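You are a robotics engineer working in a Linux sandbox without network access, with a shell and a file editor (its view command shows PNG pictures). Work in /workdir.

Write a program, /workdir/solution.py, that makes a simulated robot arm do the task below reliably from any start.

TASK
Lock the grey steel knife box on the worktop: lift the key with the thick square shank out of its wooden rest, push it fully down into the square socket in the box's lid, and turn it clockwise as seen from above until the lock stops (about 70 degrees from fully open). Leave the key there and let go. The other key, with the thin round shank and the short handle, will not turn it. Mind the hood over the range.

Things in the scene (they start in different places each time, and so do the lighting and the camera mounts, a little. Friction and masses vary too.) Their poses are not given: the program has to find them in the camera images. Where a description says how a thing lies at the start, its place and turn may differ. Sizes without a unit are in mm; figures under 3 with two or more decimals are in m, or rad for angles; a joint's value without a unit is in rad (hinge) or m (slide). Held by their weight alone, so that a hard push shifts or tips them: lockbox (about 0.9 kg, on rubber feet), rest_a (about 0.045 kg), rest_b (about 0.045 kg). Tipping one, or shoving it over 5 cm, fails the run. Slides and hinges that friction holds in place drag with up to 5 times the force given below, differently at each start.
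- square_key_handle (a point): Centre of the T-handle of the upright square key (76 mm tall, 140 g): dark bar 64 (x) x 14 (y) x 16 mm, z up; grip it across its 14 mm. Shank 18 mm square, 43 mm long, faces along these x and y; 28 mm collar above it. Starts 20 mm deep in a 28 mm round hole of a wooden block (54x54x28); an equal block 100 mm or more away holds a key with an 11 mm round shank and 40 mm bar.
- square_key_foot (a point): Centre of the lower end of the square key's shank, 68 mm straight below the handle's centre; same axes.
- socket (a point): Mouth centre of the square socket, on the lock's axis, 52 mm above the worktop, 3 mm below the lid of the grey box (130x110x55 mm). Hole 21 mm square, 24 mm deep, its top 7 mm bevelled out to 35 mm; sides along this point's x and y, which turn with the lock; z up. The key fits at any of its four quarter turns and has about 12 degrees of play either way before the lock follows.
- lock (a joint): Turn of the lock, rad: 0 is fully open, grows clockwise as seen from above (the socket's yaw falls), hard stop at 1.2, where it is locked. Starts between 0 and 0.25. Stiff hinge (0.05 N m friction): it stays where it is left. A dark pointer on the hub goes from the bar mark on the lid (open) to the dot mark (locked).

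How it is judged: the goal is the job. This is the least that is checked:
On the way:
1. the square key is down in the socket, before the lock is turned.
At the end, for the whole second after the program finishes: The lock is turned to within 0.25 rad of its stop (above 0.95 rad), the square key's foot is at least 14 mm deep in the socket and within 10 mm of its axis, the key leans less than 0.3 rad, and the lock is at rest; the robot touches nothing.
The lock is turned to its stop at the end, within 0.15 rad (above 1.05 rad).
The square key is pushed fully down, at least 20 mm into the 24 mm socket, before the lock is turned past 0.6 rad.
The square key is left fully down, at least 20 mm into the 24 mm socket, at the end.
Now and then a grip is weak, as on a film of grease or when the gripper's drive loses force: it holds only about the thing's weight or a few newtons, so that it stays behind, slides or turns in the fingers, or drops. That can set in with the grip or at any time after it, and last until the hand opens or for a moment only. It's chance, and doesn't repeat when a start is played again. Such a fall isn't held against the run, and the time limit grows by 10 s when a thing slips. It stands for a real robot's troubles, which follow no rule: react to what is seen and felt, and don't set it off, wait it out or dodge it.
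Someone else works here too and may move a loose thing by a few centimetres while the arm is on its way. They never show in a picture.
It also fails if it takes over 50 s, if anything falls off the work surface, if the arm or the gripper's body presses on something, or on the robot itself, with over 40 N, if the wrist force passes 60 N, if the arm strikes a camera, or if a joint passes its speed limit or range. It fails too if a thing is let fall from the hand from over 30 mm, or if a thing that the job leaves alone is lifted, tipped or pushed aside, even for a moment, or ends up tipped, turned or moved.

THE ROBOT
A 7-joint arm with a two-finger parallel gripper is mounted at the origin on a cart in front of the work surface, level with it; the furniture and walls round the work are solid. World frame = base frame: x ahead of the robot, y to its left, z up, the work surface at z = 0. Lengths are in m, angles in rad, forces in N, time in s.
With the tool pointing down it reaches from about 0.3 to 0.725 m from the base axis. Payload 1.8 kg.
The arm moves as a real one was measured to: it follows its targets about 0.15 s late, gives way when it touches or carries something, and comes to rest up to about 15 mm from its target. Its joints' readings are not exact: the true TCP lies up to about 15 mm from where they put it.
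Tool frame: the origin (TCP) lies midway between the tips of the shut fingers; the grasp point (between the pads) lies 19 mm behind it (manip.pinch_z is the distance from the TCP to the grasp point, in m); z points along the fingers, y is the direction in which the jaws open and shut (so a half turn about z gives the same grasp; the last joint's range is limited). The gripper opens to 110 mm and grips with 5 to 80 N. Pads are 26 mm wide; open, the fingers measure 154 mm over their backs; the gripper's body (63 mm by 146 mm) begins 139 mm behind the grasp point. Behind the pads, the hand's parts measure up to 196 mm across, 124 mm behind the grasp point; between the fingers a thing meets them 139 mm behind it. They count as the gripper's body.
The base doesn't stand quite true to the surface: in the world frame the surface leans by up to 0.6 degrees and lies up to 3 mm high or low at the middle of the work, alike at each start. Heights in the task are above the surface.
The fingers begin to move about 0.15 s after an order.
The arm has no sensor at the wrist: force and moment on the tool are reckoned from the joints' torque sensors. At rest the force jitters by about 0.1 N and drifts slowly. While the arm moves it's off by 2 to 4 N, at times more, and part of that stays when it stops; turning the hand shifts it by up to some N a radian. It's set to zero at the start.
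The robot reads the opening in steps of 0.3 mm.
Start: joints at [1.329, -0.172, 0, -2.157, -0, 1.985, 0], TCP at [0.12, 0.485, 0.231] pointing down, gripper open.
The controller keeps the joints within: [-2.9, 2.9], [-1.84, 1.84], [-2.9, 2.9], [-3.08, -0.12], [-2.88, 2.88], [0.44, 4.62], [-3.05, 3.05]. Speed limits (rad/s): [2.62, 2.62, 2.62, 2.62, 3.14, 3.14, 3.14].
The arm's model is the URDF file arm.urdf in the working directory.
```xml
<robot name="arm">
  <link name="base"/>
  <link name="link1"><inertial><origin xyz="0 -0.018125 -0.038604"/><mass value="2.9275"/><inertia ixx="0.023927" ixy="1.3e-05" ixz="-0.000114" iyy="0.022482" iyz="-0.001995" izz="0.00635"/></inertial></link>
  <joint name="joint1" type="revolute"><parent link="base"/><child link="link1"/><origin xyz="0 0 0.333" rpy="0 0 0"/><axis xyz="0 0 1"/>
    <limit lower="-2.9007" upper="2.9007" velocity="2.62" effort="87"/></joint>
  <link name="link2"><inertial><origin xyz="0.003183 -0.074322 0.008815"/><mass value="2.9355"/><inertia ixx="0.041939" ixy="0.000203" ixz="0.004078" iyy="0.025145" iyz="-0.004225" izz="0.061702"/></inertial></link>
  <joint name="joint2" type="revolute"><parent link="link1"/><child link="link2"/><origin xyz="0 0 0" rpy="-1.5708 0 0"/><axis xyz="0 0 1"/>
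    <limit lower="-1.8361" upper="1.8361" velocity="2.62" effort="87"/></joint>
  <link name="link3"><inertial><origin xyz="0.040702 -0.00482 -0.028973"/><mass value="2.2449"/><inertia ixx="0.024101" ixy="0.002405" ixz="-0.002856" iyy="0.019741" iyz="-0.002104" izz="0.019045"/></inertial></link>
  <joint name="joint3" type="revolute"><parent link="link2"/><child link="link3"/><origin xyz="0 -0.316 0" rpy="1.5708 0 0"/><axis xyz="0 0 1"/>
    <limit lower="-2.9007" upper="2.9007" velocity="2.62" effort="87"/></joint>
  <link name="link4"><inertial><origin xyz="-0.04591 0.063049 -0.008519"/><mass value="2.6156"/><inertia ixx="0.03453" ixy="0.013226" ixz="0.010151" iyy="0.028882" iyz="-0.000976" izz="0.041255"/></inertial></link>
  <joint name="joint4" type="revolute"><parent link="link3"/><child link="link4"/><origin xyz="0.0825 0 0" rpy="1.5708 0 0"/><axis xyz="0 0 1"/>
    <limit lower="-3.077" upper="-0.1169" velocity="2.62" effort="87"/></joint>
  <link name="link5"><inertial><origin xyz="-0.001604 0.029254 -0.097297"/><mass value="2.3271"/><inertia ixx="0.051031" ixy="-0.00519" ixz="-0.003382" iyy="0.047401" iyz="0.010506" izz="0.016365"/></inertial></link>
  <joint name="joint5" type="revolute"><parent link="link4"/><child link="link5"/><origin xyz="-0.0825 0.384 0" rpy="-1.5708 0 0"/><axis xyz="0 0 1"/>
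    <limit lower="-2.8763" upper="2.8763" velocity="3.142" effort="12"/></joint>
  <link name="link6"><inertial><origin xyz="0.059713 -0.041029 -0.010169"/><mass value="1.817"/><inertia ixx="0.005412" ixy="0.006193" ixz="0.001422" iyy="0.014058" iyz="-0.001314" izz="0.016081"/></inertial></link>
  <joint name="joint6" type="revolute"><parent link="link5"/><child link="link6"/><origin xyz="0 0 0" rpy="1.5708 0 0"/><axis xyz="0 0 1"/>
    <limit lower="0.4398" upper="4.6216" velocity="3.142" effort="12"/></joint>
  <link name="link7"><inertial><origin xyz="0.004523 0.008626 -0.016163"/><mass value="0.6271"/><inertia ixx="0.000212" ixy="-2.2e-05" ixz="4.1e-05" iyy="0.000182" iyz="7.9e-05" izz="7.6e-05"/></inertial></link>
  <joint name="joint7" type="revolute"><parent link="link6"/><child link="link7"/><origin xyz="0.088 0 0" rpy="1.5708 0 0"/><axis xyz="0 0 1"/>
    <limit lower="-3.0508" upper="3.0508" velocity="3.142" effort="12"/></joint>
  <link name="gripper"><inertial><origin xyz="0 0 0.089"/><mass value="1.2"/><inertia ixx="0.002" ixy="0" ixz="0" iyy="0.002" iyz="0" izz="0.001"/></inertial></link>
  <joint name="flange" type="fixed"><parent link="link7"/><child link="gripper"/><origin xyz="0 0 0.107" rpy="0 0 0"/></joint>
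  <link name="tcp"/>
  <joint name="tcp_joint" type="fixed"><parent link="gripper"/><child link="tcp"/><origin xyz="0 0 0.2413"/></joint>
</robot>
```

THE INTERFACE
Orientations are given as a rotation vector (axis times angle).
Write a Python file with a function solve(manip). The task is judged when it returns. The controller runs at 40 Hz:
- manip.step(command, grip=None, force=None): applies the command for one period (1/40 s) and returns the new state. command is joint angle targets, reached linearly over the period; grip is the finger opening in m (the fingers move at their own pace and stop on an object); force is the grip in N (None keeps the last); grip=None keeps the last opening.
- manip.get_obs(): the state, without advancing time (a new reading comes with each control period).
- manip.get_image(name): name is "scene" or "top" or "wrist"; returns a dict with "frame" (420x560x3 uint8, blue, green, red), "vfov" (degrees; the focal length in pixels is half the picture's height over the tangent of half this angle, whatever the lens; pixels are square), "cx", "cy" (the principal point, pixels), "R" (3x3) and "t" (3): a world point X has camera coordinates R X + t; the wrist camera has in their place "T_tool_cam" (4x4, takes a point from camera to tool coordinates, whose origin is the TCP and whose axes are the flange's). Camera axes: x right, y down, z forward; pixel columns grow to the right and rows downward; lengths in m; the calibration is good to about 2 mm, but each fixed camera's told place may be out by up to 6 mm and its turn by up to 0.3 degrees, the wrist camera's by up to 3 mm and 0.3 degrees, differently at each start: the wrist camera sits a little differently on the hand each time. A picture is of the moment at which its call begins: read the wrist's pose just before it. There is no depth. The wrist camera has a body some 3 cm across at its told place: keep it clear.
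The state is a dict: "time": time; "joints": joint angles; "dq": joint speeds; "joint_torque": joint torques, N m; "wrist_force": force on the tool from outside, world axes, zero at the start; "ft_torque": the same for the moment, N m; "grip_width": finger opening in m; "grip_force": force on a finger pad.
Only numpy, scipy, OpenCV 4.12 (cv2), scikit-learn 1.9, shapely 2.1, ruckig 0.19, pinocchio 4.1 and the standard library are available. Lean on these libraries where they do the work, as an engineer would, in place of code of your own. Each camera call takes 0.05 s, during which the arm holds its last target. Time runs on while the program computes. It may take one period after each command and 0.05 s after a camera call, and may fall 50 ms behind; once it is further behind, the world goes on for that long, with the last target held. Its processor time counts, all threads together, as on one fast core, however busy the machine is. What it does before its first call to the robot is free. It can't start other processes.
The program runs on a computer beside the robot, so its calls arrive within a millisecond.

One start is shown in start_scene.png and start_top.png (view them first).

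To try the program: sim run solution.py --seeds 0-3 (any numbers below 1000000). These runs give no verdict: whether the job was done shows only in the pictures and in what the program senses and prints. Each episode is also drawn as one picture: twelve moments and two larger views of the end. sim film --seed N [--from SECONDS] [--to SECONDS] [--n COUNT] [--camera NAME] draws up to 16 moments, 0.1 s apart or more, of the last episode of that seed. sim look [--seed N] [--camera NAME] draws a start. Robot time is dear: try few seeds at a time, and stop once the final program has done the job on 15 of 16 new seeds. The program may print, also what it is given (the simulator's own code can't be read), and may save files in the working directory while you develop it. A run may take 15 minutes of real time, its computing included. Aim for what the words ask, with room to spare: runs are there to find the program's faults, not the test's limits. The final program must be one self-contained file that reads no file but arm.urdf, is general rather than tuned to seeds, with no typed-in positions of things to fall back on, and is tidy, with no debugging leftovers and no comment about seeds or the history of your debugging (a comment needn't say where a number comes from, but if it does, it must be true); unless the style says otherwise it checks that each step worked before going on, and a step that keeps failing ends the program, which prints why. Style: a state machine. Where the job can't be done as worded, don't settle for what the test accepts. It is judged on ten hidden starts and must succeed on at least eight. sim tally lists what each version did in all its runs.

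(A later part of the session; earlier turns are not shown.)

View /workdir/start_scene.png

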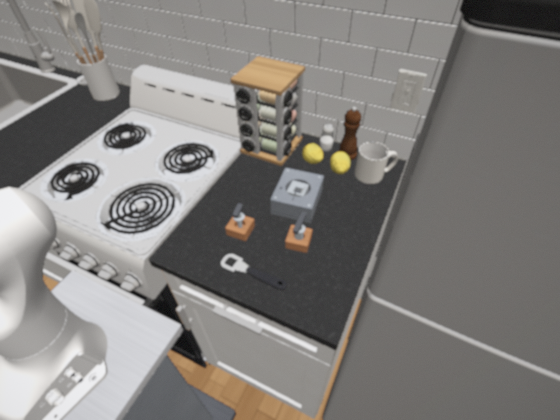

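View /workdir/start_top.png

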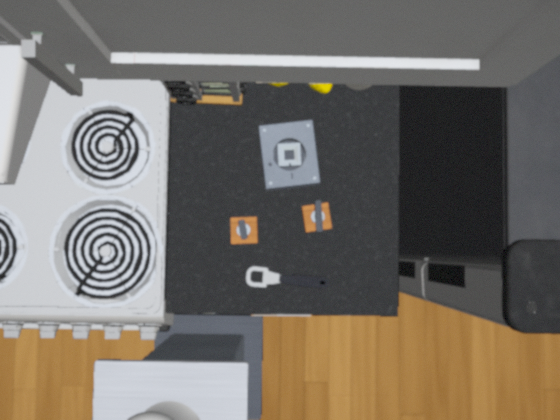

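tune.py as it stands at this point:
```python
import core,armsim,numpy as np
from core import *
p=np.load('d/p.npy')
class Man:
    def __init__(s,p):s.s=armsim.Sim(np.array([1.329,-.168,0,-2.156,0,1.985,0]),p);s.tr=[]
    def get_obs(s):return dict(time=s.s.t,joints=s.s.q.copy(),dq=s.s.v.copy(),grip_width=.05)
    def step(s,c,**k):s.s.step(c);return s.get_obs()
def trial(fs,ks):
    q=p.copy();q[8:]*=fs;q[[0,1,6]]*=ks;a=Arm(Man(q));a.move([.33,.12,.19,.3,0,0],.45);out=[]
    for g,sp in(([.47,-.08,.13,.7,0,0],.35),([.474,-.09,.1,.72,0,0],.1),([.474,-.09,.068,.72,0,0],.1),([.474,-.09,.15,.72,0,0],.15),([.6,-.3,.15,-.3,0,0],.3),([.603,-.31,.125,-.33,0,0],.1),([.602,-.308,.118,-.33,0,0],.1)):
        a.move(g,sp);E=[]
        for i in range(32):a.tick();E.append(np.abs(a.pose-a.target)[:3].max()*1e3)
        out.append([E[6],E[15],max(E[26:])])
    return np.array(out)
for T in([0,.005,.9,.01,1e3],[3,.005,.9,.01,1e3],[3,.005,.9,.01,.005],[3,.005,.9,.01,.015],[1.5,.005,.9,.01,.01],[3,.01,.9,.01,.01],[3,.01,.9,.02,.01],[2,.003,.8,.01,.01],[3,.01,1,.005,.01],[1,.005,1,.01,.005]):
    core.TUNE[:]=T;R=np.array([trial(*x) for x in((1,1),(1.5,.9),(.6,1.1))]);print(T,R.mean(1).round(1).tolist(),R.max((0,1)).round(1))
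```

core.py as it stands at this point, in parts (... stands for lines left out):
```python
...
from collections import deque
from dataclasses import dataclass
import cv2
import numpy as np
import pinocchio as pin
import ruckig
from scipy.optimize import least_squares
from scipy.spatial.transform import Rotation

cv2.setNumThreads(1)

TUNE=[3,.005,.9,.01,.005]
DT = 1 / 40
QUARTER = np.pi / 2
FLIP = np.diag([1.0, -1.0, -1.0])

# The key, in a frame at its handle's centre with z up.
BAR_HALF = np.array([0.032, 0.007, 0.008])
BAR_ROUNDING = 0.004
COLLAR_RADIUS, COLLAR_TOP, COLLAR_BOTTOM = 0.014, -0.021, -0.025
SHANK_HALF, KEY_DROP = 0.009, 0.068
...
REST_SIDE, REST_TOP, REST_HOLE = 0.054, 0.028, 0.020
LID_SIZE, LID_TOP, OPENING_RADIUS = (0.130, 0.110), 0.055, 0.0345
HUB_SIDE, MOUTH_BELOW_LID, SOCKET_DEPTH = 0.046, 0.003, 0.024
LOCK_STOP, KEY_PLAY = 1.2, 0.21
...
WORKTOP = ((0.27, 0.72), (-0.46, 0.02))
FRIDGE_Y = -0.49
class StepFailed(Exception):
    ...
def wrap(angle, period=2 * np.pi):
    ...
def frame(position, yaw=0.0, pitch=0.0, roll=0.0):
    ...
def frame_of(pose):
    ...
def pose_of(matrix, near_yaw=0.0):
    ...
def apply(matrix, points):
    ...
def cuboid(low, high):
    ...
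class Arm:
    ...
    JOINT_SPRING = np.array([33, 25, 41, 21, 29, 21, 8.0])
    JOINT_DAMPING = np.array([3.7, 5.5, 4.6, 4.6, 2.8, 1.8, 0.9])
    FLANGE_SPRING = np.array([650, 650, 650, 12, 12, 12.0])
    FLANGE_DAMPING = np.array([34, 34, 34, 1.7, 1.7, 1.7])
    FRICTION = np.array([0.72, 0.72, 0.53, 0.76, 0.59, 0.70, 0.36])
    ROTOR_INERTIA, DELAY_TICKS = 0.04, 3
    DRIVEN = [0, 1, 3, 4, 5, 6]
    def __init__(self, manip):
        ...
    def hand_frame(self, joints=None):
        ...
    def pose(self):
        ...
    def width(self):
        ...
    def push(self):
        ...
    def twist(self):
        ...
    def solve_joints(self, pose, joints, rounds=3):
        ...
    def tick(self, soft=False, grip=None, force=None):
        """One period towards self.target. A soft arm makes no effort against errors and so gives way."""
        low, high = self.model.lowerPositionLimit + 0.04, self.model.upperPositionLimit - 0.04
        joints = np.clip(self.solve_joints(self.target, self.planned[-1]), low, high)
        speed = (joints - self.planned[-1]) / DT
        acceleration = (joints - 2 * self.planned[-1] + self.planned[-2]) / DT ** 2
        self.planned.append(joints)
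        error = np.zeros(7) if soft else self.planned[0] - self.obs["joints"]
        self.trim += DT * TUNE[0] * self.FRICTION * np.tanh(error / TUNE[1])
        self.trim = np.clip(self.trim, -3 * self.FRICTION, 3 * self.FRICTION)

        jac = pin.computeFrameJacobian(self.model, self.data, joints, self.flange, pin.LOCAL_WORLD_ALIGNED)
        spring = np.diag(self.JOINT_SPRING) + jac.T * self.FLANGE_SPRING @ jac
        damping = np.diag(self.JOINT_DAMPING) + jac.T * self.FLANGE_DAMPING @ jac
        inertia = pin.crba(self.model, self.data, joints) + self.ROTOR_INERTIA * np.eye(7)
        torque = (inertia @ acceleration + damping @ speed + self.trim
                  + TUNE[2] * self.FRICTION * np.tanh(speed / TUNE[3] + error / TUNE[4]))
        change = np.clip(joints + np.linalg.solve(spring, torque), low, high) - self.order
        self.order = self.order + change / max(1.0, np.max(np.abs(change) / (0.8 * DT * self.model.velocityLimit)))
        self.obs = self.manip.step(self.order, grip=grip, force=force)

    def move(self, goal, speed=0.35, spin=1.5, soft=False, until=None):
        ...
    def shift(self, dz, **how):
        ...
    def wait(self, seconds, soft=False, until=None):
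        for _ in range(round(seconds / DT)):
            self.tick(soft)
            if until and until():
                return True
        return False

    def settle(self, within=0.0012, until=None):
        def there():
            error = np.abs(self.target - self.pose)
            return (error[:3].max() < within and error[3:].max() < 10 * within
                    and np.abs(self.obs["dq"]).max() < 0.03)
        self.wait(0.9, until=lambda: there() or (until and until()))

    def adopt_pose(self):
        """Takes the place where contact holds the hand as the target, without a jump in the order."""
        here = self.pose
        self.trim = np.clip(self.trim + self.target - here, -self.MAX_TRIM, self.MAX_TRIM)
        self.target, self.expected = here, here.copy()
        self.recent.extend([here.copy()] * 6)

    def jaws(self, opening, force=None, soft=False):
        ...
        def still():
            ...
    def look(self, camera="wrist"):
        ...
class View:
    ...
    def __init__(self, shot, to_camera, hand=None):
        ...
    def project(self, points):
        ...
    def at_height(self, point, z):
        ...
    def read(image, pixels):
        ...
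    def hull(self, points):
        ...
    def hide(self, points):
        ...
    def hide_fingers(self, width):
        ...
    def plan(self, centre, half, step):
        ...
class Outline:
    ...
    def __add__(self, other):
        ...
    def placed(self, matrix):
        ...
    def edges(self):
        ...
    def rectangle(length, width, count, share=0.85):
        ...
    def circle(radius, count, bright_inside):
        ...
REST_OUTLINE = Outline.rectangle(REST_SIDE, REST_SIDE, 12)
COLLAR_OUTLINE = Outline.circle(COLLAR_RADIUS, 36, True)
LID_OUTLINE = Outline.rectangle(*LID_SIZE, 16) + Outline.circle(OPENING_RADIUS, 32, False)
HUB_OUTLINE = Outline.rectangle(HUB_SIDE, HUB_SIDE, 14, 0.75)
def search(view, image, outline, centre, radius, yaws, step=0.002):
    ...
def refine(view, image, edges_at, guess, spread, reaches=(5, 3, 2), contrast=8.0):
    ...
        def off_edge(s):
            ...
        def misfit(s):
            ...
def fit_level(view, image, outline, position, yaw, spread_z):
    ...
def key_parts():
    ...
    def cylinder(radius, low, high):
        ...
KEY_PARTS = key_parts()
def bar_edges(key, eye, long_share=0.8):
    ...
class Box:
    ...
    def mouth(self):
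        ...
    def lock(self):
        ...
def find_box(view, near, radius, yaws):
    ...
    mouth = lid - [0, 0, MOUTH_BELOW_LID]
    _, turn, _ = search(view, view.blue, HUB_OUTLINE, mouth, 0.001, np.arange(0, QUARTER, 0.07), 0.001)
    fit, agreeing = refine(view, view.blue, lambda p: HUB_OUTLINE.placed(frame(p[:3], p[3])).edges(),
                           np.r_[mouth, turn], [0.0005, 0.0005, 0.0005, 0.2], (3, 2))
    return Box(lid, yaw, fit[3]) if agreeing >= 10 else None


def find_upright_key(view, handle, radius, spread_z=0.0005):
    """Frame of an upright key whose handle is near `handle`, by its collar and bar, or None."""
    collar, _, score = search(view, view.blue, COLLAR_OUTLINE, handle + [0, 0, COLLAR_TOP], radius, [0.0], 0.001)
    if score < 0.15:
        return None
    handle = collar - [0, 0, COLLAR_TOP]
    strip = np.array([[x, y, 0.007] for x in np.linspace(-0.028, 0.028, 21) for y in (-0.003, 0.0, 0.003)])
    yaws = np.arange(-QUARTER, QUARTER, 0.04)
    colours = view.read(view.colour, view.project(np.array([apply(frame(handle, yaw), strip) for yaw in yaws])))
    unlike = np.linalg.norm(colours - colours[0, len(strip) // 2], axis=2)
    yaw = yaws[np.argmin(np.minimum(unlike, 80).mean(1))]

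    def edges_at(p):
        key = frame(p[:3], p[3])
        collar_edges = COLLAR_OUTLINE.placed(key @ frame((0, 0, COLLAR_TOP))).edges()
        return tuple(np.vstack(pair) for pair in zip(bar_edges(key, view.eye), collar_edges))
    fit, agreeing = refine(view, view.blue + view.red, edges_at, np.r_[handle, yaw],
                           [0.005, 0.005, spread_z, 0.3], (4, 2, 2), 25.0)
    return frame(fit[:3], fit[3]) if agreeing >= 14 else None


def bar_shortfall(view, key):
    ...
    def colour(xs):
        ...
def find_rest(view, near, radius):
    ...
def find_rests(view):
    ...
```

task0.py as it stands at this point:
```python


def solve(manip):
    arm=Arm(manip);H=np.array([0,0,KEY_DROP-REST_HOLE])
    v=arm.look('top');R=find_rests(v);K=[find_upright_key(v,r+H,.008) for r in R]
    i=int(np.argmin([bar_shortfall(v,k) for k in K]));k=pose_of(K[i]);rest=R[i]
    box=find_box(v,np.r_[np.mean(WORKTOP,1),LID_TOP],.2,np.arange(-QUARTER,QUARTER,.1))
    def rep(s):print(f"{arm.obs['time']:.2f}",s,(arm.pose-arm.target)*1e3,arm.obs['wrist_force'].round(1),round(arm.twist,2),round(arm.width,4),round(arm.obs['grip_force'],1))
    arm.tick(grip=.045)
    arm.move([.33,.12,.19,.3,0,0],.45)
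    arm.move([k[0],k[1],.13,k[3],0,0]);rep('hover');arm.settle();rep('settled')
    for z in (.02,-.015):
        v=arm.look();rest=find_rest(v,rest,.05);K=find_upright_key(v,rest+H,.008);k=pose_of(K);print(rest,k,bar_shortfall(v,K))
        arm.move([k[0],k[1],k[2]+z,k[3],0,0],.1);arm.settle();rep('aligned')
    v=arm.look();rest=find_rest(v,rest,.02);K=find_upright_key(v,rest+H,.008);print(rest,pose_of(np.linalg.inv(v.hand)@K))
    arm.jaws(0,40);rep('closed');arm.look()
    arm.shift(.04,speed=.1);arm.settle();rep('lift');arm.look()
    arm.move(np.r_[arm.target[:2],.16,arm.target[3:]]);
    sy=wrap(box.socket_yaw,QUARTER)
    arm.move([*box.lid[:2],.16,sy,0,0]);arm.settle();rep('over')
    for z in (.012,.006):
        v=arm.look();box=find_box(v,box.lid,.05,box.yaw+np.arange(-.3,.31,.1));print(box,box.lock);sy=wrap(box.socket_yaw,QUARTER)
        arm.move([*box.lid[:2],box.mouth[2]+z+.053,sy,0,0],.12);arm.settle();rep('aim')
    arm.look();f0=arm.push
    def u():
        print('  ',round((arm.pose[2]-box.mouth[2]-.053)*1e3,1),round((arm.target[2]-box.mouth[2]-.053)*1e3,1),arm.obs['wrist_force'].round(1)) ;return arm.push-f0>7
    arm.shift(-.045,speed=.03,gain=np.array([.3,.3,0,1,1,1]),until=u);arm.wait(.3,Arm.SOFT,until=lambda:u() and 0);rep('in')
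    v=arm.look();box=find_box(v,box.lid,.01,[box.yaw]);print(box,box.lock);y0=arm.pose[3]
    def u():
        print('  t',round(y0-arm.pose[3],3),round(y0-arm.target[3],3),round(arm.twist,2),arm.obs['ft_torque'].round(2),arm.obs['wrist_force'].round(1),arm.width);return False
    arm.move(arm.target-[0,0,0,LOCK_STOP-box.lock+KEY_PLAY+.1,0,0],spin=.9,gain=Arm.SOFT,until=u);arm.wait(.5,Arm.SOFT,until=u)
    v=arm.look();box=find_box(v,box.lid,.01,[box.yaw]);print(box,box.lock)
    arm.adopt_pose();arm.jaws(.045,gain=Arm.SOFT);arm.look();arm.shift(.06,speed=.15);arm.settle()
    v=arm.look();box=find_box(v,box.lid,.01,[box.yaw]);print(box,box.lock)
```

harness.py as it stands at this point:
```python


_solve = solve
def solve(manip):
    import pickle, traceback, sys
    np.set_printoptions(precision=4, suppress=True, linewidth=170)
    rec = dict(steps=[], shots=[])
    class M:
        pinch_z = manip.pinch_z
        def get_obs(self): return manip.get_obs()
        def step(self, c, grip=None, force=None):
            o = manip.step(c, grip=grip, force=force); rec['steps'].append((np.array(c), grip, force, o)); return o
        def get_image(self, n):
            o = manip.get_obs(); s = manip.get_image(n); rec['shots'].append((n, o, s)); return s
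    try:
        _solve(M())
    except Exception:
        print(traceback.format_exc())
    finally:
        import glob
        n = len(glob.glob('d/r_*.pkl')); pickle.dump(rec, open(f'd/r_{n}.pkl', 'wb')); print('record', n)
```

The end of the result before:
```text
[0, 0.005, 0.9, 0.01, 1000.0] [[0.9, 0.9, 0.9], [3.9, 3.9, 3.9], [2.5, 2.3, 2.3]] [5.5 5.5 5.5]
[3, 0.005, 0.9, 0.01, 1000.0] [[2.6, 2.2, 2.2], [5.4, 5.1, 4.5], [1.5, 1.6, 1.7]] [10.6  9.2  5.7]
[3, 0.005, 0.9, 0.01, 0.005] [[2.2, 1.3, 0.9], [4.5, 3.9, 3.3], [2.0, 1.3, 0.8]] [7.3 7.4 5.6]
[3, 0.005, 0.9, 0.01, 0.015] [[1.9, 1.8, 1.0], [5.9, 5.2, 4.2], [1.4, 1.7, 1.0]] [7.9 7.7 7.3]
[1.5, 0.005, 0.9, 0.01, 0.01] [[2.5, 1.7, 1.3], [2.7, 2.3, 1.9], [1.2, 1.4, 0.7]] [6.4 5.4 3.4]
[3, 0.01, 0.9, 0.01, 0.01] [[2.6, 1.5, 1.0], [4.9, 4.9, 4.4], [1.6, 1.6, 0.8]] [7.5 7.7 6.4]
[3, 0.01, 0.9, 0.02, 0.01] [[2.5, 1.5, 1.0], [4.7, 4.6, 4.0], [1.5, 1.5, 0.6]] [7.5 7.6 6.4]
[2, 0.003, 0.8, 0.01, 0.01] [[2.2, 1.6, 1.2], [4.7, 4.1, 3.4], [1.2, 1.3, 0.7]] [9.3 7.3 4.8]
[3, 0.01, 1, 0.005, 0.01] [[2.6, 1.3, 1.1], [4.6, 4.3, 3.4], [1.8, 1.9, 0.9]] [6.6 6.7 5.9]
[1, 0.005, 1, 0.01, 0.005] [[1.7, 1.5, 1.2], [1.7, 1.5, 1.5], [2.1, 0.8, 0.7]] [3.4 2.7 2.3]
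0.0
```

```bash
cd /workdir; python - <<'E'
s=open('core.py').read()
s=s.replace("TUNE=[3,.005,.9,.01,.005]\n","").replace("DT * TUNE[0] * self.FRICTION * np.tanh(error / TUNE[1])","DT * self.FRICTION * np.tanh(error / 0.005)").replace("TUNE[2] * self.FRICTION * np.tanh(speed / TUNE[3] + error / TUNE[4])","self.FRICTION * np.tanh(speed / 0.01 + error / 0.005)").replace("-3 * self.FRICTION, 3 * self.FRICTION","-2 * self.FRICTION, 2 * self.FRICTION")
a=s.index("    def adopt_pose");b=s.index("    def jaws")
s=s[:a]+'''    def relax(self):
        """Takes the place where contact holds the hand as the target, which ends the pressing."""
        self.target = self.pose
        self.planned.extend([np.array(self.obs["joints"])] * len(self.planned))

'''+s[b:]
s=s.replace("within=0.0012","within=0.002").replace("self.wait(0.9, until","self.wait(0.7, until")
open('core.py','w').write(s)
s=open('task0.py').read()
s=s.replace("gain=np.array([.3,.3,0,1,1,1])","soft=True").replace("gain=Arm.SOFT","soft=True").replace("Arm.SOFT","True").replace("adopt_pose","relax")
s+='''    arm.move([.40,-.15,.2,0,0,0])
    for yaw,x,y in((0,.52,-.15),(.3,.52,-0.05)):
        arm.move([x,y,.33,yaw,-1.3,0],.2,.7);arm.settle();arm.look()
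'''
open('task0.py','w').write(s)
E
python - <<'E'
import os;os.chdir('/workdir')
from core import *
from tune import Man,p
E
cat > chk.py <<'E'
from core import *
class Man:
    def get_obs(s):return dict(joints=np.array([1.329,-.168,0,-2.156,0,1.985,0]))
a=Arm(Man());np.set_printoptions(precision=3,suppress=True)
for g in([.4,-.15,.2,0,0,0],[.52,-.15,.33,0,-1.3,0],[.52,-.05,.33,.3,-1.3,0],[.62,-.15,.33,0,-1.3,0]):
    q=a.solve_joints(np.array(g),np.array([-.3,-.168,0,-2.156,0,1.985,0]),30);a.hand_frame(q);print(q,[a.data.oMi[j].translation for j in(4,6)])
E
python chk.py
```

```text
[-0.359 -0.372  0.    -2.436 -0.     2.064 -0.359] [array([-0.036,  0.013,  0.657]), array([ 0.318, -0.119,  0.548])]
[-16.627  -6.563   0.     -4.413  14.263   4.023   1.038] [array([ 0.005, -0.006,  0.659]), array([ 0.172, -0.226,  0.38 ])]
[ -5.25  -35.64    0.    -54.229  60.309 -27.714 -14.63 ] [array([0.123, 0.206, 0.112]), array([0.032, 0.053, 0.462])]
[-14.162  54.243   0.    103.999 -10.049  12.788  69.199] [array([0.007, 0.29 , 0.182]), array([0.004, 0.174, 0.558])]
Traceback (most recent call last):
  File "<stdin>", line 3, in <module>
  File "/workdir/tune.py", line 16, in <module>
    core.TUNE[:]=T;R=np.array([trial(*x) for x in((1,1),(1.5,.9),(.6,1.1))]);print(T,R.mean(1).round(1).tolist(),R.max((0,1)).round(1))
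    ^^^^^^^^^
AttributeError: module 'core' has no attribute 'TUNE'
```

```bash
cd /workdir; head -n -3 task0.py > x && mv x task0.py; cat core.py task0.py harness.py > dev.py; sim run dev.py --seeds 0
```

```text
seed 0: ran (17.56 s, 0.18 s of it while the program computed)
  peaks (forces smoothed over 0.04 s; joint_speed as a share of its limit): {'wrist_N': 6.26, 'joint_speed': 0.58}
  printed:
    2.73 hover [ 1.7409 -2.3473 -3.1615 15.2083  4.0359  4.4249] [ 2.3 -2.1 -2.2] -0.45 0.0449 0.0
    3.43 settled [-0.2348 -1.1282 -2.5032  2.8141  3.4592  3.9918] [ 5.  -2.2 -1.3] 0.33 0.0449 0.0
    [ 0.4734 -0.0919  0.0365] [ 0.4727 -0.0915  0.0843  0.735  -0.      0.    ] 0.020831329748034477
    4.18 aligned [ 0.0378 -0.604  -1.6108 -6.2167 -2.123  -2.8051] [ 3.2 -0.4 -0.5] -0.61 0.0449 0.0
    [ 0.4732 -0.0913  0.0356] [ 0.4727 -0.091   0.0835  0.741  -0.      0.    ] 0.024665014818310738
    5.53 aligned [-0.1993 -0.6846 -2.2744 -1.0214  0.8982  1.2175] [ 3.2 -2.3 -1.2] -0.09 0.0449 0.0
    [ 0.4736 -0.0903  0.0354] [ 0.0013  0.0009  0.017  -0.0003 -0.0009 -0.0012]
    5.93 closed [-0.5064 -0.5356 -1.9563 -0.8397  1.3304  1.7991] [ 3.7 -2.5 -2.1] -0.14 0.0118 40.0
    7.31 lift [-2.2347  0.0374 -0.1113 -0.341   2.946   3.9526] [ 2.7 -0.7 -3.1] -0.01 0.0118 40.0
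    9.86 over [ 1.152  -1.6009 -2.8104 -4.4156  3.5408 -0.5597] [  6.5 -12.1  -1.7] -1.09 0.0118 40.0
    Box(lid=array([ 0.5664, -0.3479,  0.0637]), yaw=np.float64(-0.2856109309000245), socket_yaw=np.float64(1.2532864364405762)) 0.03189895945429588
    10.58 aim [ 0.7356 -1.7809 -1.7938  5.4395 -6.4107 -1.0588] [ 5.8 -9.9 -1.7] -0.02 0.0118 40.0
    Box(lid=array([ 0.5664, -0.3473,  0.0633]), yaw=np.float64(-0.283285157302896), socket_yaw=np.float64(1.2640515202374405)) 0.023459649254560122
    10.96 aim [-1.1394 -0.5102 -1.6931 -1.078   1.8513  0.9853] [ 6.5 -9.8 -3.7] -0.95 0.0118 40.0
       4.1 6.0 [  6.7 -10.5  -2. ]
       4.1 5.8 [  6.9 -10.6  -2.3]
       4.1 5.4 [  6.2 -10.2  -2.8]
       4.1 4.8 [  6.4 -10.4  -2.8]
       4.1 4.1 [  6.2 -10.6  -2.4]
       3.9 3.3 [  6.1 -10.4  -2.1]
       3.6 2.6 [  6.3 -10.5  -2.1]
       3.0 1.8 [  6.2 -10.4  -2.3]
       2.3 1.1 [  5.7 -10.7  -2.7]
       1.5 0.3 [  5.1 -11.   -2.5]
       0.7 -0.4 [  5.1 -10.8  -3. ]
       -0.1 -1.2 [  5.1 -10.6  -2.7]
       -0.9 -1.9 [  4.7 -11.1  -3. ]
       -1.8 -2.7 [  4.4 -10.5  -2.9]
       -2.6 -3.4 [  4.6 -10.1  -2. ]
       -3.4 -4.2 [  5.1 -10.3  -2.5]
       -4.2 -4.9 [  5.6 -10.4  -2.8]
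       -5.0 -5.7 [  6.  -10.8  -2.7]
       -5.7 -6.4 [  5.4 -10.6  -3. ]
       -6.5 -7.2 [  5.5 -10.3  -2.7]
       -7.2 -7.9 [  5.7 -10.1  -1.7]
       -8.0 -8.7 [ 5.8 -9.9 -2. ]
       -8.7 -9.4 [ 6.4 -9.8 -2.3]
       -9.4 -10.2 [ 5.7 -9.8 -1.5]
       -10.2 -10.9 [  5.5 -10.2  -1.3]
       -10.9 -11.7 [  5.8 -10.1  -1.3]
       -11.6 -12.4 [  6.3 -10.3  -1.3]
       -12.4 -13.2 [  7.  -10.4  -1.6]
       -13.1 -13.9 [  7.1 -10.8  -1.4]
       -13.8 -14.7 [  6.3 -11.1  -0.9]
       -14.6 -15.4 [  7.3 -10.7  -1.7]
       -15.3 -16.2 [  7.2 -10.5  -1.9]
       -16.1 -16.9 [  7.2 -10.6  -2.2]
       -16.8 -17.7 [  7.2 -10.7  -2.2]
       -17.6 -18.4 [  7.7 -10.9  -1.9]
       -18.3 -19.2 [  8.2 -10.5  -1.9]
       -19.1 -19.9 [  8.5 -10.   -1.7]
       -19.8 -20.7 [  8.6 -10.2  -2.2]
       -20.6 -21.4 [  7.9 -10.8  -2.1]
       -21.3 -22.2 [  7.8 -11.   -2.5]
       -22.1 -22.9 [  7.7 -11.   -2.7]
       -22.8 -23.7 [  7.5 -10.5  -2.7]
       -23.6 -24.4 [  7.4 -10.5  -1.7]
       -24.3 -25.2 [  7.6 -10.3  -1.2]
       -25.1 -25.9 [ 6.2 -9.6  5. ]
       -25.2 -25.9 [ 6.4 -9.9  4.7]
       -25.1 -25.9 [  6.8 -10.    0.4]
       -25.1 -25.9 [ 6.2 -9.6  3.2]
       -24.8 -25.9 [ 6.6 -9.8 -2.6]
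       -24.7 -25.9 [ 6.8 -9.7 -1.1]
       -24.7 -25.9 [ 6.3 -9.9 -1.7]
       -24.9 -25.9 [ 5.9 -9.3 -2.5]
       -25.0 -25.9 [ 6.  -9.1  1.4]
       -25.0 -25.9 [ 5.7 -9.1 -0.1]
       -25.0 -25.9 [ 5.6 -9.3  0.8]
       -25.0 -25.9 [ 5.7 -9.3  0.1]
       -25.0 -25.9 [ 5.7 -9.3 -0.1]
    12.43 in [-0.7626 -0.6036  0.8778 -0.9504  2.3798  1.1967] [ 5.7 -9.3 -0.1] -0.49 0.0118 40.0
    Box(lid=array([ 0.5668, -0.3467,  0.0634]), yaw=np.float64(-0.28207641403630207), socket_yaw=np.float64(1.2496041655678911)) 0.03911574719070321
      t -0.0 -0.001 -0.55 [-1.57 -1.01 -0.52] [ 6.1 -9.3  0.4] 0.011781999999999999
      t -0.0 -0.0 -0.5 [-1.52 -1.03 -0.53] [ 6.1 -9.2  0.1] 0.011781999999999999
      t -0.0 0.002 -0.49 [-1.51 -1.01 -0.53] [ 6.  -9.2  0.2] 0.011781999999999999
      t -0.0 0.006 -0.28 [-1.54 -1.03 -0.53] [ 6.2 -9.2  0.2] 0.011781999999999999
      t 0.0 0.012 0.06 [-1.5  -1.05 -0.53] [ 6.2 -9.2  0.2] 0.011781999999999999
      t 0.002 0.021 0.1 [-1.5  -1.01 -0.5 ] [ 5.9 -9.2  0.3] 0.011781999999999999
      t 0.006 0.034 0.08 [-1.58 -1.14 -0.55] [ 6.7 -9.4  0. ] 0.011781999999999999
      t 0.012 0.05 0.14 [-1.56 -1.17 -0.51] [ 6.3 -9.7 -0.1] 0.011781999999999999
      t 0.022 0.068 0.13 [-1.4  -1.39 -0.53] [ 7.2 -9.1  0.1] 0.011781999999999999
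      t 0.035 0.088 0.11 [-1.39 -1.35 -0.52] [ 6.7 -9.3  0.2] 0.011781999999999999
      t 0.052 0.109 0.09 [-1.27 -1.47 -0.51] [ 7.3 -8.6  0.6] 0.011781999999999999
      t 0.071 0.132 -0.01 [-1.35 -1.64 -0.58] [ 8.4 -8.9  0.3] 0.011781999999999999
      t 0.093 0.154 -0.04 [-1.27 -1.28 -0.57] [ 7.3 -8.7  0.6] 0.011781999999999999
      t 0.116 0.177 -0.13 [-1.33 -1.02 -0.62] [  6.6 -10.1   2.4] 0.011781999999999999
      t 0.14 0.199 -0.16 [-1.24 -0.59 -0.61] [  4.9 -10.3   3.4] 0.011781999999999999
      t 0.164 0.222 -0.15 [-1.05 -0.32 -0.55] [ 3.9 -9.6  4. ] 0.011781999999999999
      t 0.187 0.244 -0.18 [-1.06 -0.16 -0.56] [  3.3 -10.2   4.7] 0.011781999999999999
      t 0.21 0.267 -0.14 [-1.08 -0.06 -0.58] [  3.1 -10.5   5. ] 0.011781999999999999
      t 0.233 0.289 -0.09 [-1.3  -0.08 -0.51] [  3.4 -11.3   4.5] 0.011781999999999999
      t 0.255 0.312 -0.08 [-1.29 -0.13 -0.52] [  3.6 -11.2   4.2] 0.011781999999999999
      t 0.276 0.334 -0.09 [-1.03 -0.29 -0.52] [  4.2 -10.4   4.9] 0.011781999999999999
      t 0.298 0.357 -0.07 [-1.09 -0.2  -0.52] [  3.5 -10.7   4.3] 0.011781999999999999
      t 0.321 0.379 -0.09 [-1.06 -0.33 -0.53] [  4.3 -10.5   4.8] 0.011781999999999999
      t 0.343 0.402 -0.04 [-0.95 -0.29 -0.51] [ 3.8 -9.9  5.7] 0.011781999999999999
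      t 0.365 0.424 -0.03 [-1.02 -0.12 -0.49] [  2.9 -10.2   4.4] 0.011781999999999999
      t 0.387 0.447 -0.06 [-1.14 -0.05 -0.5 ] [  2.4 -11.    4.5] 0.011781999999999999
      t 0.41 0.469 -0.01 [-1.07 -0.13 -0.5 ] [  2.9 -10.5   4.1] 0.011781999999999999
      t 0.432 0.492 -0.06 [-1.13 -0.06 -0.51] [  2.1 -10.9   4.8] 0.011781999999999999
      t 0.454 0.514 -0.09 [-1.33 -0.09 -0.56] [  2.4 -12.    3.8] 0.011781999999999999
      t 0.477 0.537 -0.11 [-1.35 -0.08 -0.55] [  2.2 -12.1   3.9] 0.011781999999999999
      t 0.499 0.559 -0.12 [-1.54  0.13 -0.56] [  1.1 -13.    2.5] 0.011781999999999999
      t 0.521 0.582 -0.14 [-1.73  0.02 -0.61] [  1.5 -14.2   2.9] 0.011781999999999999
      t 0.544 0.604 -0.17 [-1.63  0.09 -0.59] [  0.8 -13.6   3.1] 0.011781999999999999
      t 0.566 0.627 -0.05 [-1.5   0.28 -0.53] [ -0.7 -12.9   3.8] 0.011781999999999999
      t 0.589 0.649 -0.13 [-1.53  0.02 -0.56] [  0.5 -13.    4.2] 0.011781999999999999
      t 0.611 0.672 -0.12 [-1.49 -0.04 -0.56] [  0.9 -12.6   3.2] 0.011781999999999999
      t 0.634 0.694 -0.06 [-1.32  0.12 -0.48] [ -0.4 -11.7   3.7] 0.011781999999999999
      t 0.656 0.717 -0.04 [-1.4   0.05 -0.5 ] [ -0.1 -11.9   3.1] 0.011781999999999999
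      t 0.679 0.739 -0.05 [-1.42  0.06 -0.5 ] [ -0.3 -12.    2.9] 0.011781999999999999
      t 0.701 0.762 -0.07 [-1.52 -0.06 -0.53] [  0.1 -12.5   2.9] 0.011781999999999999
      t 0.724 0.784 -0.11 [-1.49 -0.24 -0.53] [  0.7 -12.3   3.3] 0.011781999999999999
      t 0.746 0.807 -0.07 [-1.45 -0.31 -0.53] [  1.  -11.9   2.5] 0.011781999999999999
      t 0.768 0.829 -0.14 [-1.72 -0.42 -0.6 ] [  1.5 -13.4   1.7] 0.011781999999999999
      t 0.791 0.852 -0.22 [-1.99 -0.69 -0.67] [  2.7 -14.8   2. ] 0.011781999999999999
      t 0.813 0.874 -0.22 [-1.98 -0.73 -0.65] [  2.6 -14.7   2.1] 0.011781999999999999
      t 0.836 0.897 -0.31 [-2.41 -0.72 -0.77] [  2.6 -17.    0.5] 0.011781999999999999
      t 0.858 0.919 -0.24 [-2.26 -0.69 -0.7 ] [  2.1 -16.1   0.6] 0.011781999999999999
      t 0.881 0.942 -0.24 [-2.24 -0.79 -0.69] [  2.3 -15.8   1.1] 0.011781999999999999
      t 0.903 0.964 -0.24 [-2.28 -0.96 -0.71] [  3.1 -15.9   0.4] 0.011781999999999999
      t 0.926 0.987 -0.25 [-2.23 -1.2  -0.69] [  4.3 -15.5   0.2] 0.011781999999999999
      t 0.948 1.009 -0.22 [-2.23 -1.18 -0.67] [  4.  -15.3  -0.5] 0.011781999999999999
      t 0.971 1.032 -0.18 [-2.18 -1.22 -0.65] [  3.6 -14.9   0.3] 0.011781999999999999
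      t 0.993 1.054 -0.16 [-2.25 -1.23 -0.66] [  3.1 -15.4   0.8] 0.011781999999999999
      t 1.016 1.077 -0.2 [-2.39 -1.13 -0.69] [  2.4 -16.   -0. ] 0.011781999999999999
      t 1.038 1.099 -0.13 [-2.29 -1.26 -0.66] [  2.5 -15.3   1.3] 0.011781999999999999
      t 1.06 1.122 -0.08 [-2.03 -1.23 -0.57] [  2.2 -13.7   0.7] 0.011781999999999999
      t 1.083 1.144 -0.13 [-2.29 -1.16 -0.64] [  1.6 -15.1   0.1] 0.011781999999999999
      t 1.105 1.167 -0.27 [-2.52 -0.96 -0.69] [  0.7 -16.4  -1.1] 0.011781999999999999
      t 1.128 1.189 -0.2 [-2.34 -0.85 -0.65] [ -0.4 -15.3  -0.4] 0.011781999999999999
      t 1.15 1.212 -0.14 [-2.32 -1.04 -0.63] [  0.6 -15.1  -0.4] 0.011781999999999999
      t 1.173 1.234 -0.16 [-2.39 -1.15 -0.64] [  1.9 -15.4  -1.7] 0.011781999999999999
      t 1.195 1.257 -0.13 [-2.37 -0.91 -0.62] [  1.  -15.   -1.8] 0.011781999999999999
      t 1.218 1.279 -0.11 [-2.36 -0.82 -0.61] [  0.  -15.1  -1.6] 0.011781999999999999
      t 1.24 1.302 -0.18 [-2.63 -0.8  -0.66] [  0.1 -16.2  -1.3] 0.011781999999999999
      t 1.263 1.324 -0.17 [-2.69 -0.86 -0.67] [  0.1 -16.4  -1.4] 0.011781999999999999
      t 1.285 1.347 -0.16 [-2.72 -0.78 -0.67] [ -0.1 -16.5  -2. ] 0.011781999999999999
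      t 1.308 1.369 -0.15 [-2.76 -0.78 -0.67] [ -0.1 -16.7  -1.7] 0.011781999999999999
      t 1.33 1.39 -0.21 [-3.02 -0.87 -0.7 ] [  0.1 -17.9  -0.9] 0.011781999999999999
      t 1.353 1.409 -0.16 [-2.86 -0.69 -0.68] [ -0.5 -17.   -2.2] 0.011781999999999999
      t 1.375 1.426 -0.18 [-2.9  -0.48 -0.68] [ -2.  -17.1  -1.3] 0.011781999999999999
      t 1.396 1.441 -0.23 [-2.85 -0.56 -0.66] [ -1.5 -16.8  -1.7] 0.011781999999999999
      t 1.416 1.452 -0.3 [-3.05 -0.54 -0.7 ] [ -1.5 -17.7  -2. ] 0.011781999999999999
      t 1.433 1.46 -0.27 [-2.98 -0.47 -0.6 ] [ -1.8 -17.3  -1.9] 0.011781999999999999
      t 1.446 1.465 -0.29 [-3.13 -0.01 -0.61] [ -2.9 -18.   -1.8] 0.011781999999999999
      t 1.456 1.468 -0.23 [-2.98  0.12 -0.56] [ -3.  -17.5  -1.2] 0.011781999999999999
      t 1.463 1.47 -0.23 [-3.02  0.18 -0.56] [ -3.3 -17.9  -0.9] 0.011781999999999999
      t 1.466 1.47 -0.2 [-3.04  0.16 -0.56] [ -3.  -18.   -0.7] 0.011781999999999999
      t 1.466 1.47 -0.14 [-3.01  0.15 -0.56] [ -3.1 -18.1  -0.9] 0.011781999999999999
      t 1.466 1.47 -0.27 [-3.01  0.16 -0.57] [ -3.1 -18.   -0.8] 0.011781999999999999
      t 1.466 1.47 -0.38 [-3.03  0.16 -0.55] [ -3.1 -18.   -0.7] 0.011781999999999999
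      t 1.466 1.47 -0.77 [-3.02  0.16 -0.57] [ -3.1 -17.9  -0.6] 0.011781999999999999
      t 1.466 1.47 -0.78 [-3.02  0.16 -0.56] [ -3.1 -18.   -0.7] 0.011781999999999999
      t 1.466 1.47 -0.8 [-3.02  0.19 -0.56] [ -3.2 -18.1  -0.7] 0.011781999999999999
      t 1.466 1.47 -0.76 [-3.02  0.18 -0.57] [ -3.1 -18.   -0.9] 0.011781999999999999
      t 1.466 1.47 -0.77 [-3.03  0.17 -0.56] [ -3.1 -18.1  -0.8] 0.011781999999999999
      t 1.466 1.47 -0.79 [-3.03  0.17 -0.58] [ -3.2 -18.1  -0.9] 0.011781999999999999
      t 1.466 1.47 -0.78 [-3.03  0.18 -0.57] [ -3.2 -18.1  -0.9] 0.011781999999999999
      t 1.466 1.47 -0.78 [-3.02  0.17 -0.56] [ -3.2 -18.   -0.9] 0.011781999999999999
      t 1.466 1.47 -0.77 [-3.01  0.19 -0.55] [ -3.2 -18.   -0.9] 0.011781999999999999
      t 1.466 1.47 -0.79 [-3.02  0.18 -0.55] [ -3.1 -18.   -0.9] 0.011781999999999999
      t 1.466 1.47 -0.79 [-3.01  0.17 -0.57] [ -3.1 -18.   -1. ] 0.011781999999999999
      t 1.466 1.47 -0.73 [-3.01  0.18 -0.57] [ -3.2 -18.   -0.9] 0.011781999999999999
      t 1.466 1.47 -0.75 [-3.02  0.17 -0.57] [ -3.1 -18.   -0.9] 0.011781999999999999
      t 1.466 1.47 -0.76 [-3.03  0.16 -0.57] [ -3.2 -18.   -0.9] 0.011781999999999999
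      t 1.466 1.47 -0.77 [-3.02  0.17 -0.57] [ -3.2 -18.1  -0.9] 0.011781999999999999
      t 1.466 1.47 -0.78 [-3.01  0.18 -0.57] [ -3.1 -18.1  -0.9] 0.011781999999999999
      t 1.466 1.47 -0.75 [-3.03  0.17 -0.56] [ -3.2 -18.   -0.9] 0.011781999999999999
      t 1.466 1.47 -0.77 [-3.02  0.17 -0.56] [ -3.1 -18.1  -0.9] 0.011781999999999999
    Box(lid=array([ 0.568 , -0.3455,  0.0633]), yaw=np.float64(-0.3094109944144313), socket_yaw=np.float64(0.06547604594252786)) 1.1959092864379373
    Box(lid=array([ 0.5676, -0.3468,  0.063 ]), yaw=np.float64(-0.31187850571874914), socket_yaw=np.float64(0.05777118741526066)) 1.201146633660887
    record 1
seed 0 drawn, picture: /workdir/pics/film_4_0.png
1 run
```

```bash
cd /workdir; cat >> core.py <<'E'


def find_held_key(view, grip, foot_shows):
    """The key's frame in the hand, by the rows at which the bar's ends and the foot show.

    `grip` is where it was last. Returns None if no pose of the key accounts for the edges.
    """
    x0, y0, z0, _, pitch0, _ = pose_of(grip)
    pitches = np.arange(-0.4, 0.401, 0.02) if foot_shows else np.zeros(1)
    dx, dz, turn = (a.ravel() for a in np.meshgrid(np.arange(-0.012, 0.0121, 0.0005),
                                                   np.arange(-0.022, 0.0121, 0.001), pitches))
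    cos, sin = np.cos(pitch0 + turn), np.sin(pitch0 + turn)
    to_camera = view.to_camera @ view.hand

    def row(x, z, margin=0.0):
        px, pz = x0 + dx + cos * x + sin * z, z0 + dz - sin * x + cos * z
        down, depth = (m[0] * px + m[1] * y0 + m[2] * pz + m[3] for m in to_camera[1:3])
        return view.focal * (down + margin) / depth + view.centre[1]

    def edge_at(rows, point):
        column = round(view.project(apply(view.hand @ grip, point))[0])
        profile = view.colour[:, column - 3:column + 4].mean(1)
        slope = np.linalg.norm(np.gradient(profile, axis=0), axis=1)
        around = cv2.dilate(slope[:, None], np.ones((5, 1)))[:, 0]
        return np.interp(rows, np.arange(len(slope)), slope / (around + 6))

    end, _, top = BAR_HALF - BAR_ROUNDING
    front = np.minimum(row(end, top, -BAR_ROUNDING), row(end, -top, -BAR_ROUNDING))
    back = np.maximum(row(-end, top, BAR_ROUNDING), row(-end, -top, BAR_ROUNDING))
    score = edge_at(front, [BAR_HALF[0], 0, 0]) + edge_at(back, [-BAR_HALF[0], 0, 0])
    if foot_shows:
        foot = row(SHANK_HALF, -KEY_DROP)
        score += np.where(foot < front - 2, edge_at(foot, [SHANK_HALF, 0, -KEY_DROP]), 0.3)
    moved = np.sqrt((dx / 0.01) ** 2 + (dz / 0.02) ** 2 + (turn / 0.25) ** 2)
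    best = np.argmax(score - 0.4 * moved)
    if DEBUG: print('   held', score[best].round(2), front[best].round(1), back[best].round(1))
    if score[best] < 0.3 * (2 + foot_shows):
        return None
    return frame((x0 + dx[best], y0, z0 + dz[best]), pitch=pitch0 + turn[best])
E
sed -i 's/^DT = 1 \/ 40/DEBUG=1\nDT = 1 \/ 40/' core.py
cat > util.py <<'E'
import pickle,time,sys,numpy as np
np.set_printoptions(precision=4,suppress=True,linewidth=200)
def views(n,C):
    rec=pickle.load(open(f'd/r_{n}.pkl','rb'));out=[]
    for name,o,s in rec['shots']:
        class Man:
            def get_obs(_):return o
            def get_image(_,n):return s
        v=C.Arm(Man()).look(name);v.name=name;v.o=o;out.append(v)
    return out,rec
E
cat > t2.py <<'E'
import core;from core import *;from util import *
for n,g in((1,frame((.0013,.0009,.017))),(0,frame((.0083-.006,.0009,.014)))):
  V,_=views(n,core);I=[]
  for i,v in enumerate(V[4:10]):
    t=time.process_time();fs=i in(1,2,3,4);k=find_held_key(v,g,fs);print(i,k is not None and pose_of(k),round(time.process_time()-t,3))
    I.append(cv2.resize(v.colour[170:340,200:330].astype(np.uint8),None,fx=3,fy=3,interpolation=cv2.INTER_CUBIC))
  if n:
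    I=[cv2.resize(v.colour[140:340,180:340].astype(np.uint8),None,fx=3,fy=3,interpolation=cv2.INTER_CUBIC) for v in V[4:12]];cv2.imwrite('m.png',np.vstack([np.hstack(I[:4]),np.hstack(I[4:])]))
V,_=views(1,core)
for v in V[-2:]:
    b=find_box(v,np.array([.567,-.347,.063]),.01,[-.3]);k=find_upright_key(v,b.mouth+[0,0,.044],.008,.004);print(b.mouth,pose_of(k),k[2,3]-b.mouth[2])
E
python t2.py
```

View /workdir/m.png

```text
   held 1.66 205.0 313.9
0 [ 0.0008  0.0009  0.014   0.     -0.      0.    ] 0.001
   held 2.28 210.2 314.3
1 [-0.0012  0.0009  0.015   0.     -0.16    0.    ] 0.01
   held 2.47 210.2 314.3
2 [-0.0012  0.0009  0.015   0.     -0.16    0.    ] 0.009
   held 2.51 210.2 314.3
3 [-0.0012  0.0009  0.015   0.     -0.16    0.    ] 0.009
   held 2.52 210.2 314.3
4 [-0.0012  0.0009  0.015   0.     -0.16    0.    ] 0.009
   held 1.75 204.9 314.8
5 [ 0.0013  0.0009  0.016   0.     -0.      0.    ] 0.001
   held 1.59 215.1 324.0
0 [-0.0047  0.0009  0.016   0.     -0.      0.    ] 0.001
   held 2.18 223.8 325.2
1 [-0.0097  0.0009  0.013   0.     -0.16    0.    ] 0.006
   held 2.17 223.8 325.2
2 [-0.0097  0.0009  0.013   0.     -0.16    0.    ] 0.006
   held 1.72 220.9 326.1
3 [-0.0087  0.0009  0.013   0.     -0.06    0.    ] 0.006
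Traceback (most recent call last):
  File "/workdir/t2.py", line 11, in <module>
    b=find_box(v,np.array([.567,-.347,.063]),.01,[-.3]);k=find_upright_key(v,b.mouth+[0,0,.044],.008,.004);print(b.mouth,pose_of(k),k[2,3]-b.mouth[2])
                                                                                                                         ~~~~~~~^^^
  File "/workdir/core.py", line 58, in pose_of
    roll, pitch, yaw = pin.rpy.matrixToRpy(matrix[:3, :3].copy())
                                           ~~~~~~^^^^^^^^
TypeError: 'NoneType' object is not subscriptable
```

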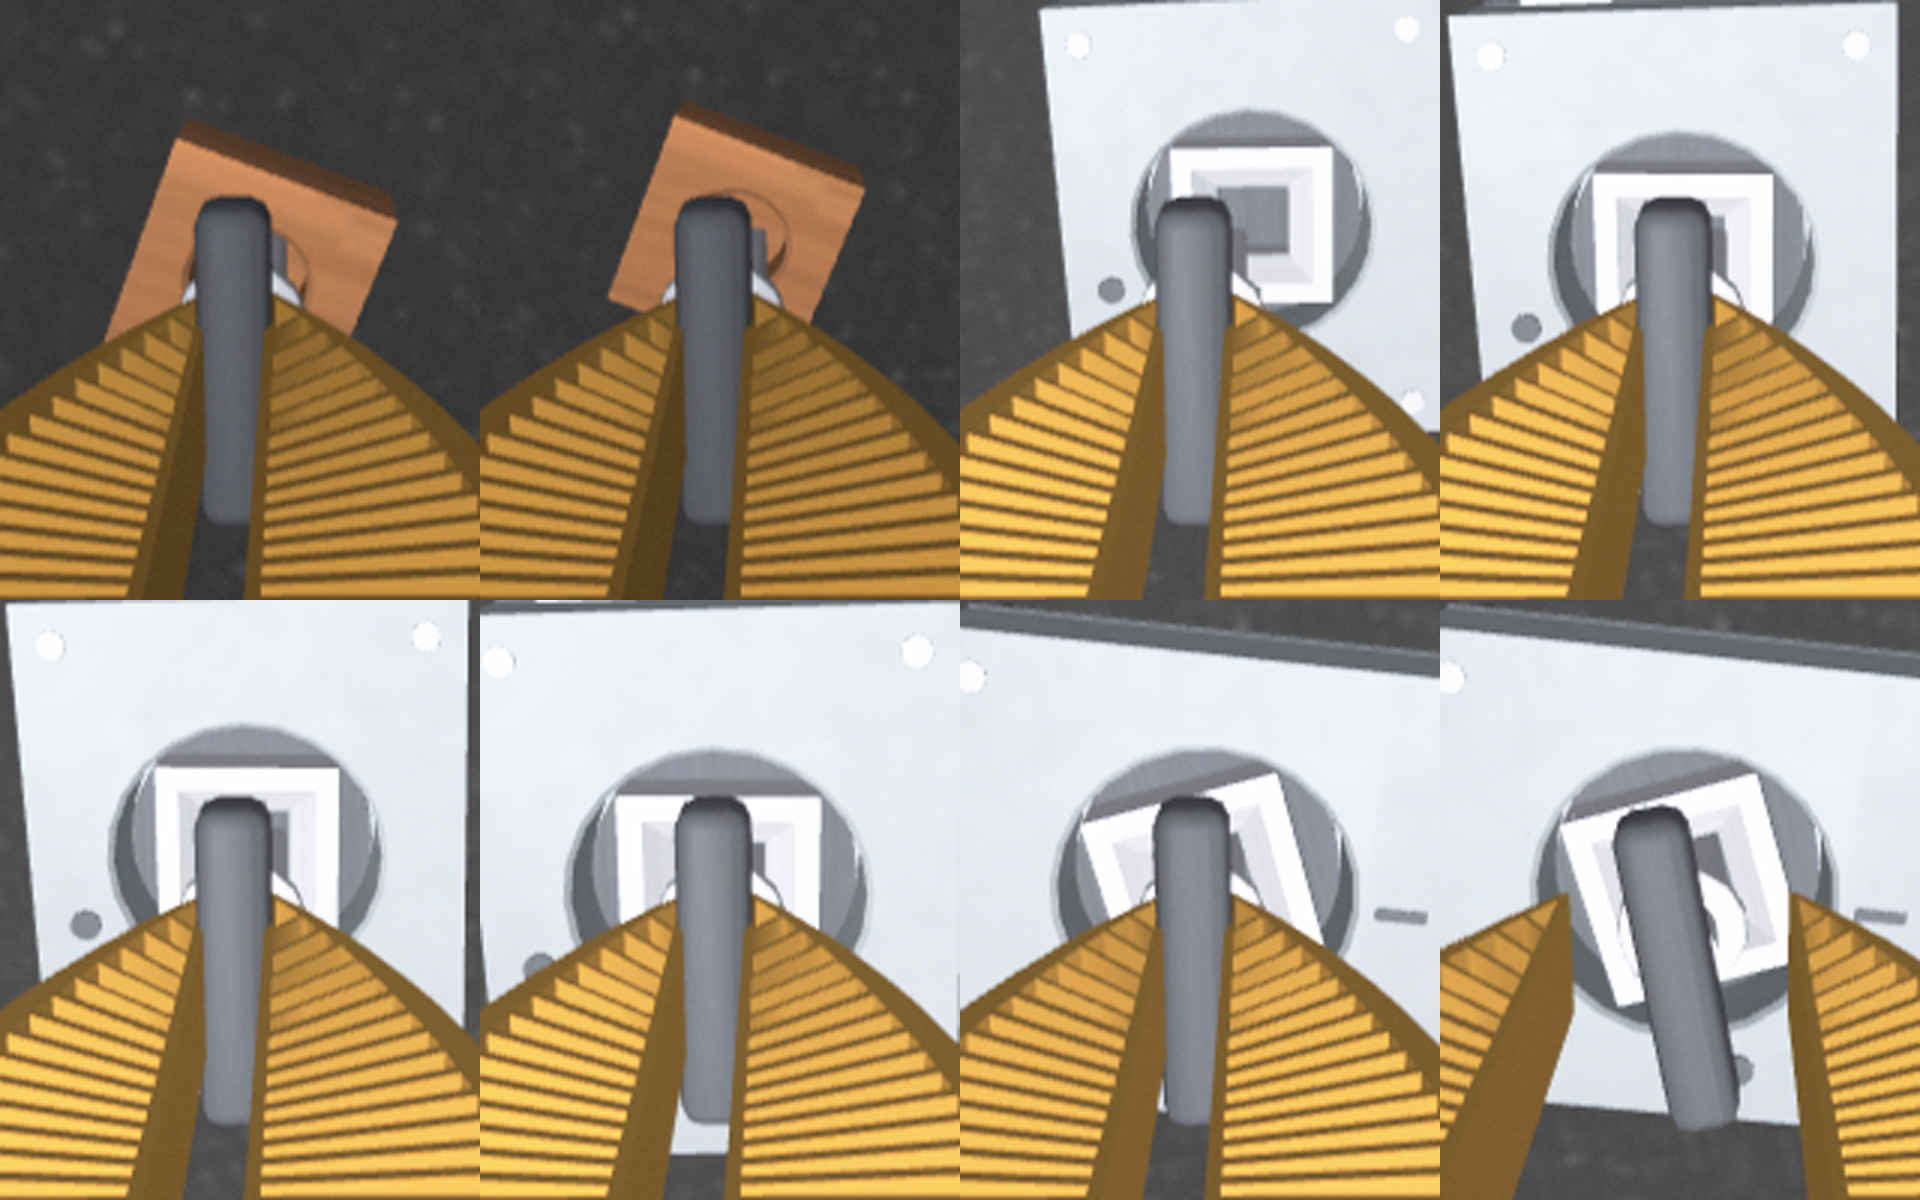

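```bash
cd /workdir; python - <<'E'
s=open('core.py').read()
a=s.index("def find_upright_key");b=s.index("    strip = np.array")
s=s[:a]+'''def find_upright_key(view, handle, radius):
    """Frame of an upright key whose handle is within `radius` of `handle`, or None."""
    collar, _, score = search(view, view.blue, COLLAR_OUTLINE, handle + [0, 0, COLLAR_TOP], radius, [0.0], 0.001)
    return fit_upright_key(view, collar - [0, 0, COLLAR_TOP], 0.0005) if score > 0.15 else None


def fit_upright_key(view, handle, spread_z):
    """Frame of an upright key whose handle is very near `handle`, by its bar and collar, or None."""
'''+s[b:]
s=s.replace('''    def edge_at(rows, point):
        column = round(view.project(apply(view.hand @ grip, point))[0])
        profile = view.colour[:, column - 3:column + 4].mean(1)''','''    def edge_at(rows, point, half_width=3):
        column = round(view.project(apply(view.hand @ grip, point))[0])
        profile = view.colour[:, column - half_width:column + half_width + 1].mean(1)''')
s=s.replace('''        foot = row(SHANK_HALF, -KEY_DROP)
        score += np.where(foot < front - 2, edge_at(foot, [SHANK_HALF, 0, -KEY_DROP]), 0.3)''','''        side = np.sign(apply(np.linalg.inv(view.hand @ grip), view.eye)[1])
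        score += edge_at(row(SHANK_HALF, -KEY_DROP), [SHANK_HALF, side * (SHANK_HALF - 0.0015), -KEY_DROP], 1)''')
open('core.py','w').write(s)
s=open('t2.py').read()
s=s.replace("find_upright_key(v,b.mouth+[0,0,.044],.008,.004)","fit_upright_key(v,b.mouth+[0,0,.044],.008)")
open('t2.py','w').write(s)
E
python t2.py
```

```text
   held 1.66 205.0 313.9
0 [ 0.0008  0.0009  0.014   0.     -0.      0.    ] 0.001
   held 2.39 205.0 313.9
1 [0.0008 0.0009 0.014  0.     0.     0.    ] 0.01
   held 2.46 205.0 313.9
2 [0.0008 0.0009 0.014  0.     0.     0.    ] 0.01
   held 2.66 205.2 314.1
3 [ 0.0013  0.0009  0.016   0.     -0.04    0.    ] 0.01
   held 2.58 204.8 313.8
4 [ 0.0018  0.0009  0.017   0.     -0.06    0.    ] 0.01
   held 1.75 204.9 314.8
5 [ 0.0013  0.0009  0.016   0.     -0.      0.    ] 0.001
   held 1.59 215.1 324.0
0 [-0.0047  0.0009  0.016   0.     -0.      0.    ] 0.001
   held 2.43 215.9 325.0
1 [-0.0067  0.0009  0.011   0.      0.16    0.    ] 0.006
   held 2.4 215.9 325.0
2 [-0.0067  0.0009  0.011   0.      0.16    0.    ] 0.006
   held 1.86 216.8 326.0
3 [-0.0072  0.0009  0.011   0.      0.18    0.    ] 0.006
[ 0.5682 -0.3455  0.0607] [ 0.5678 -0.3433  0.1019  1.5421 -0.      0.    ] 0.04122336286888317
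[ 0.5676 -0.3468  0.0601] [ 0.5675 -0.3446  0.1008  1.5379 -0.      0.    ] 0.04074590788008364
```

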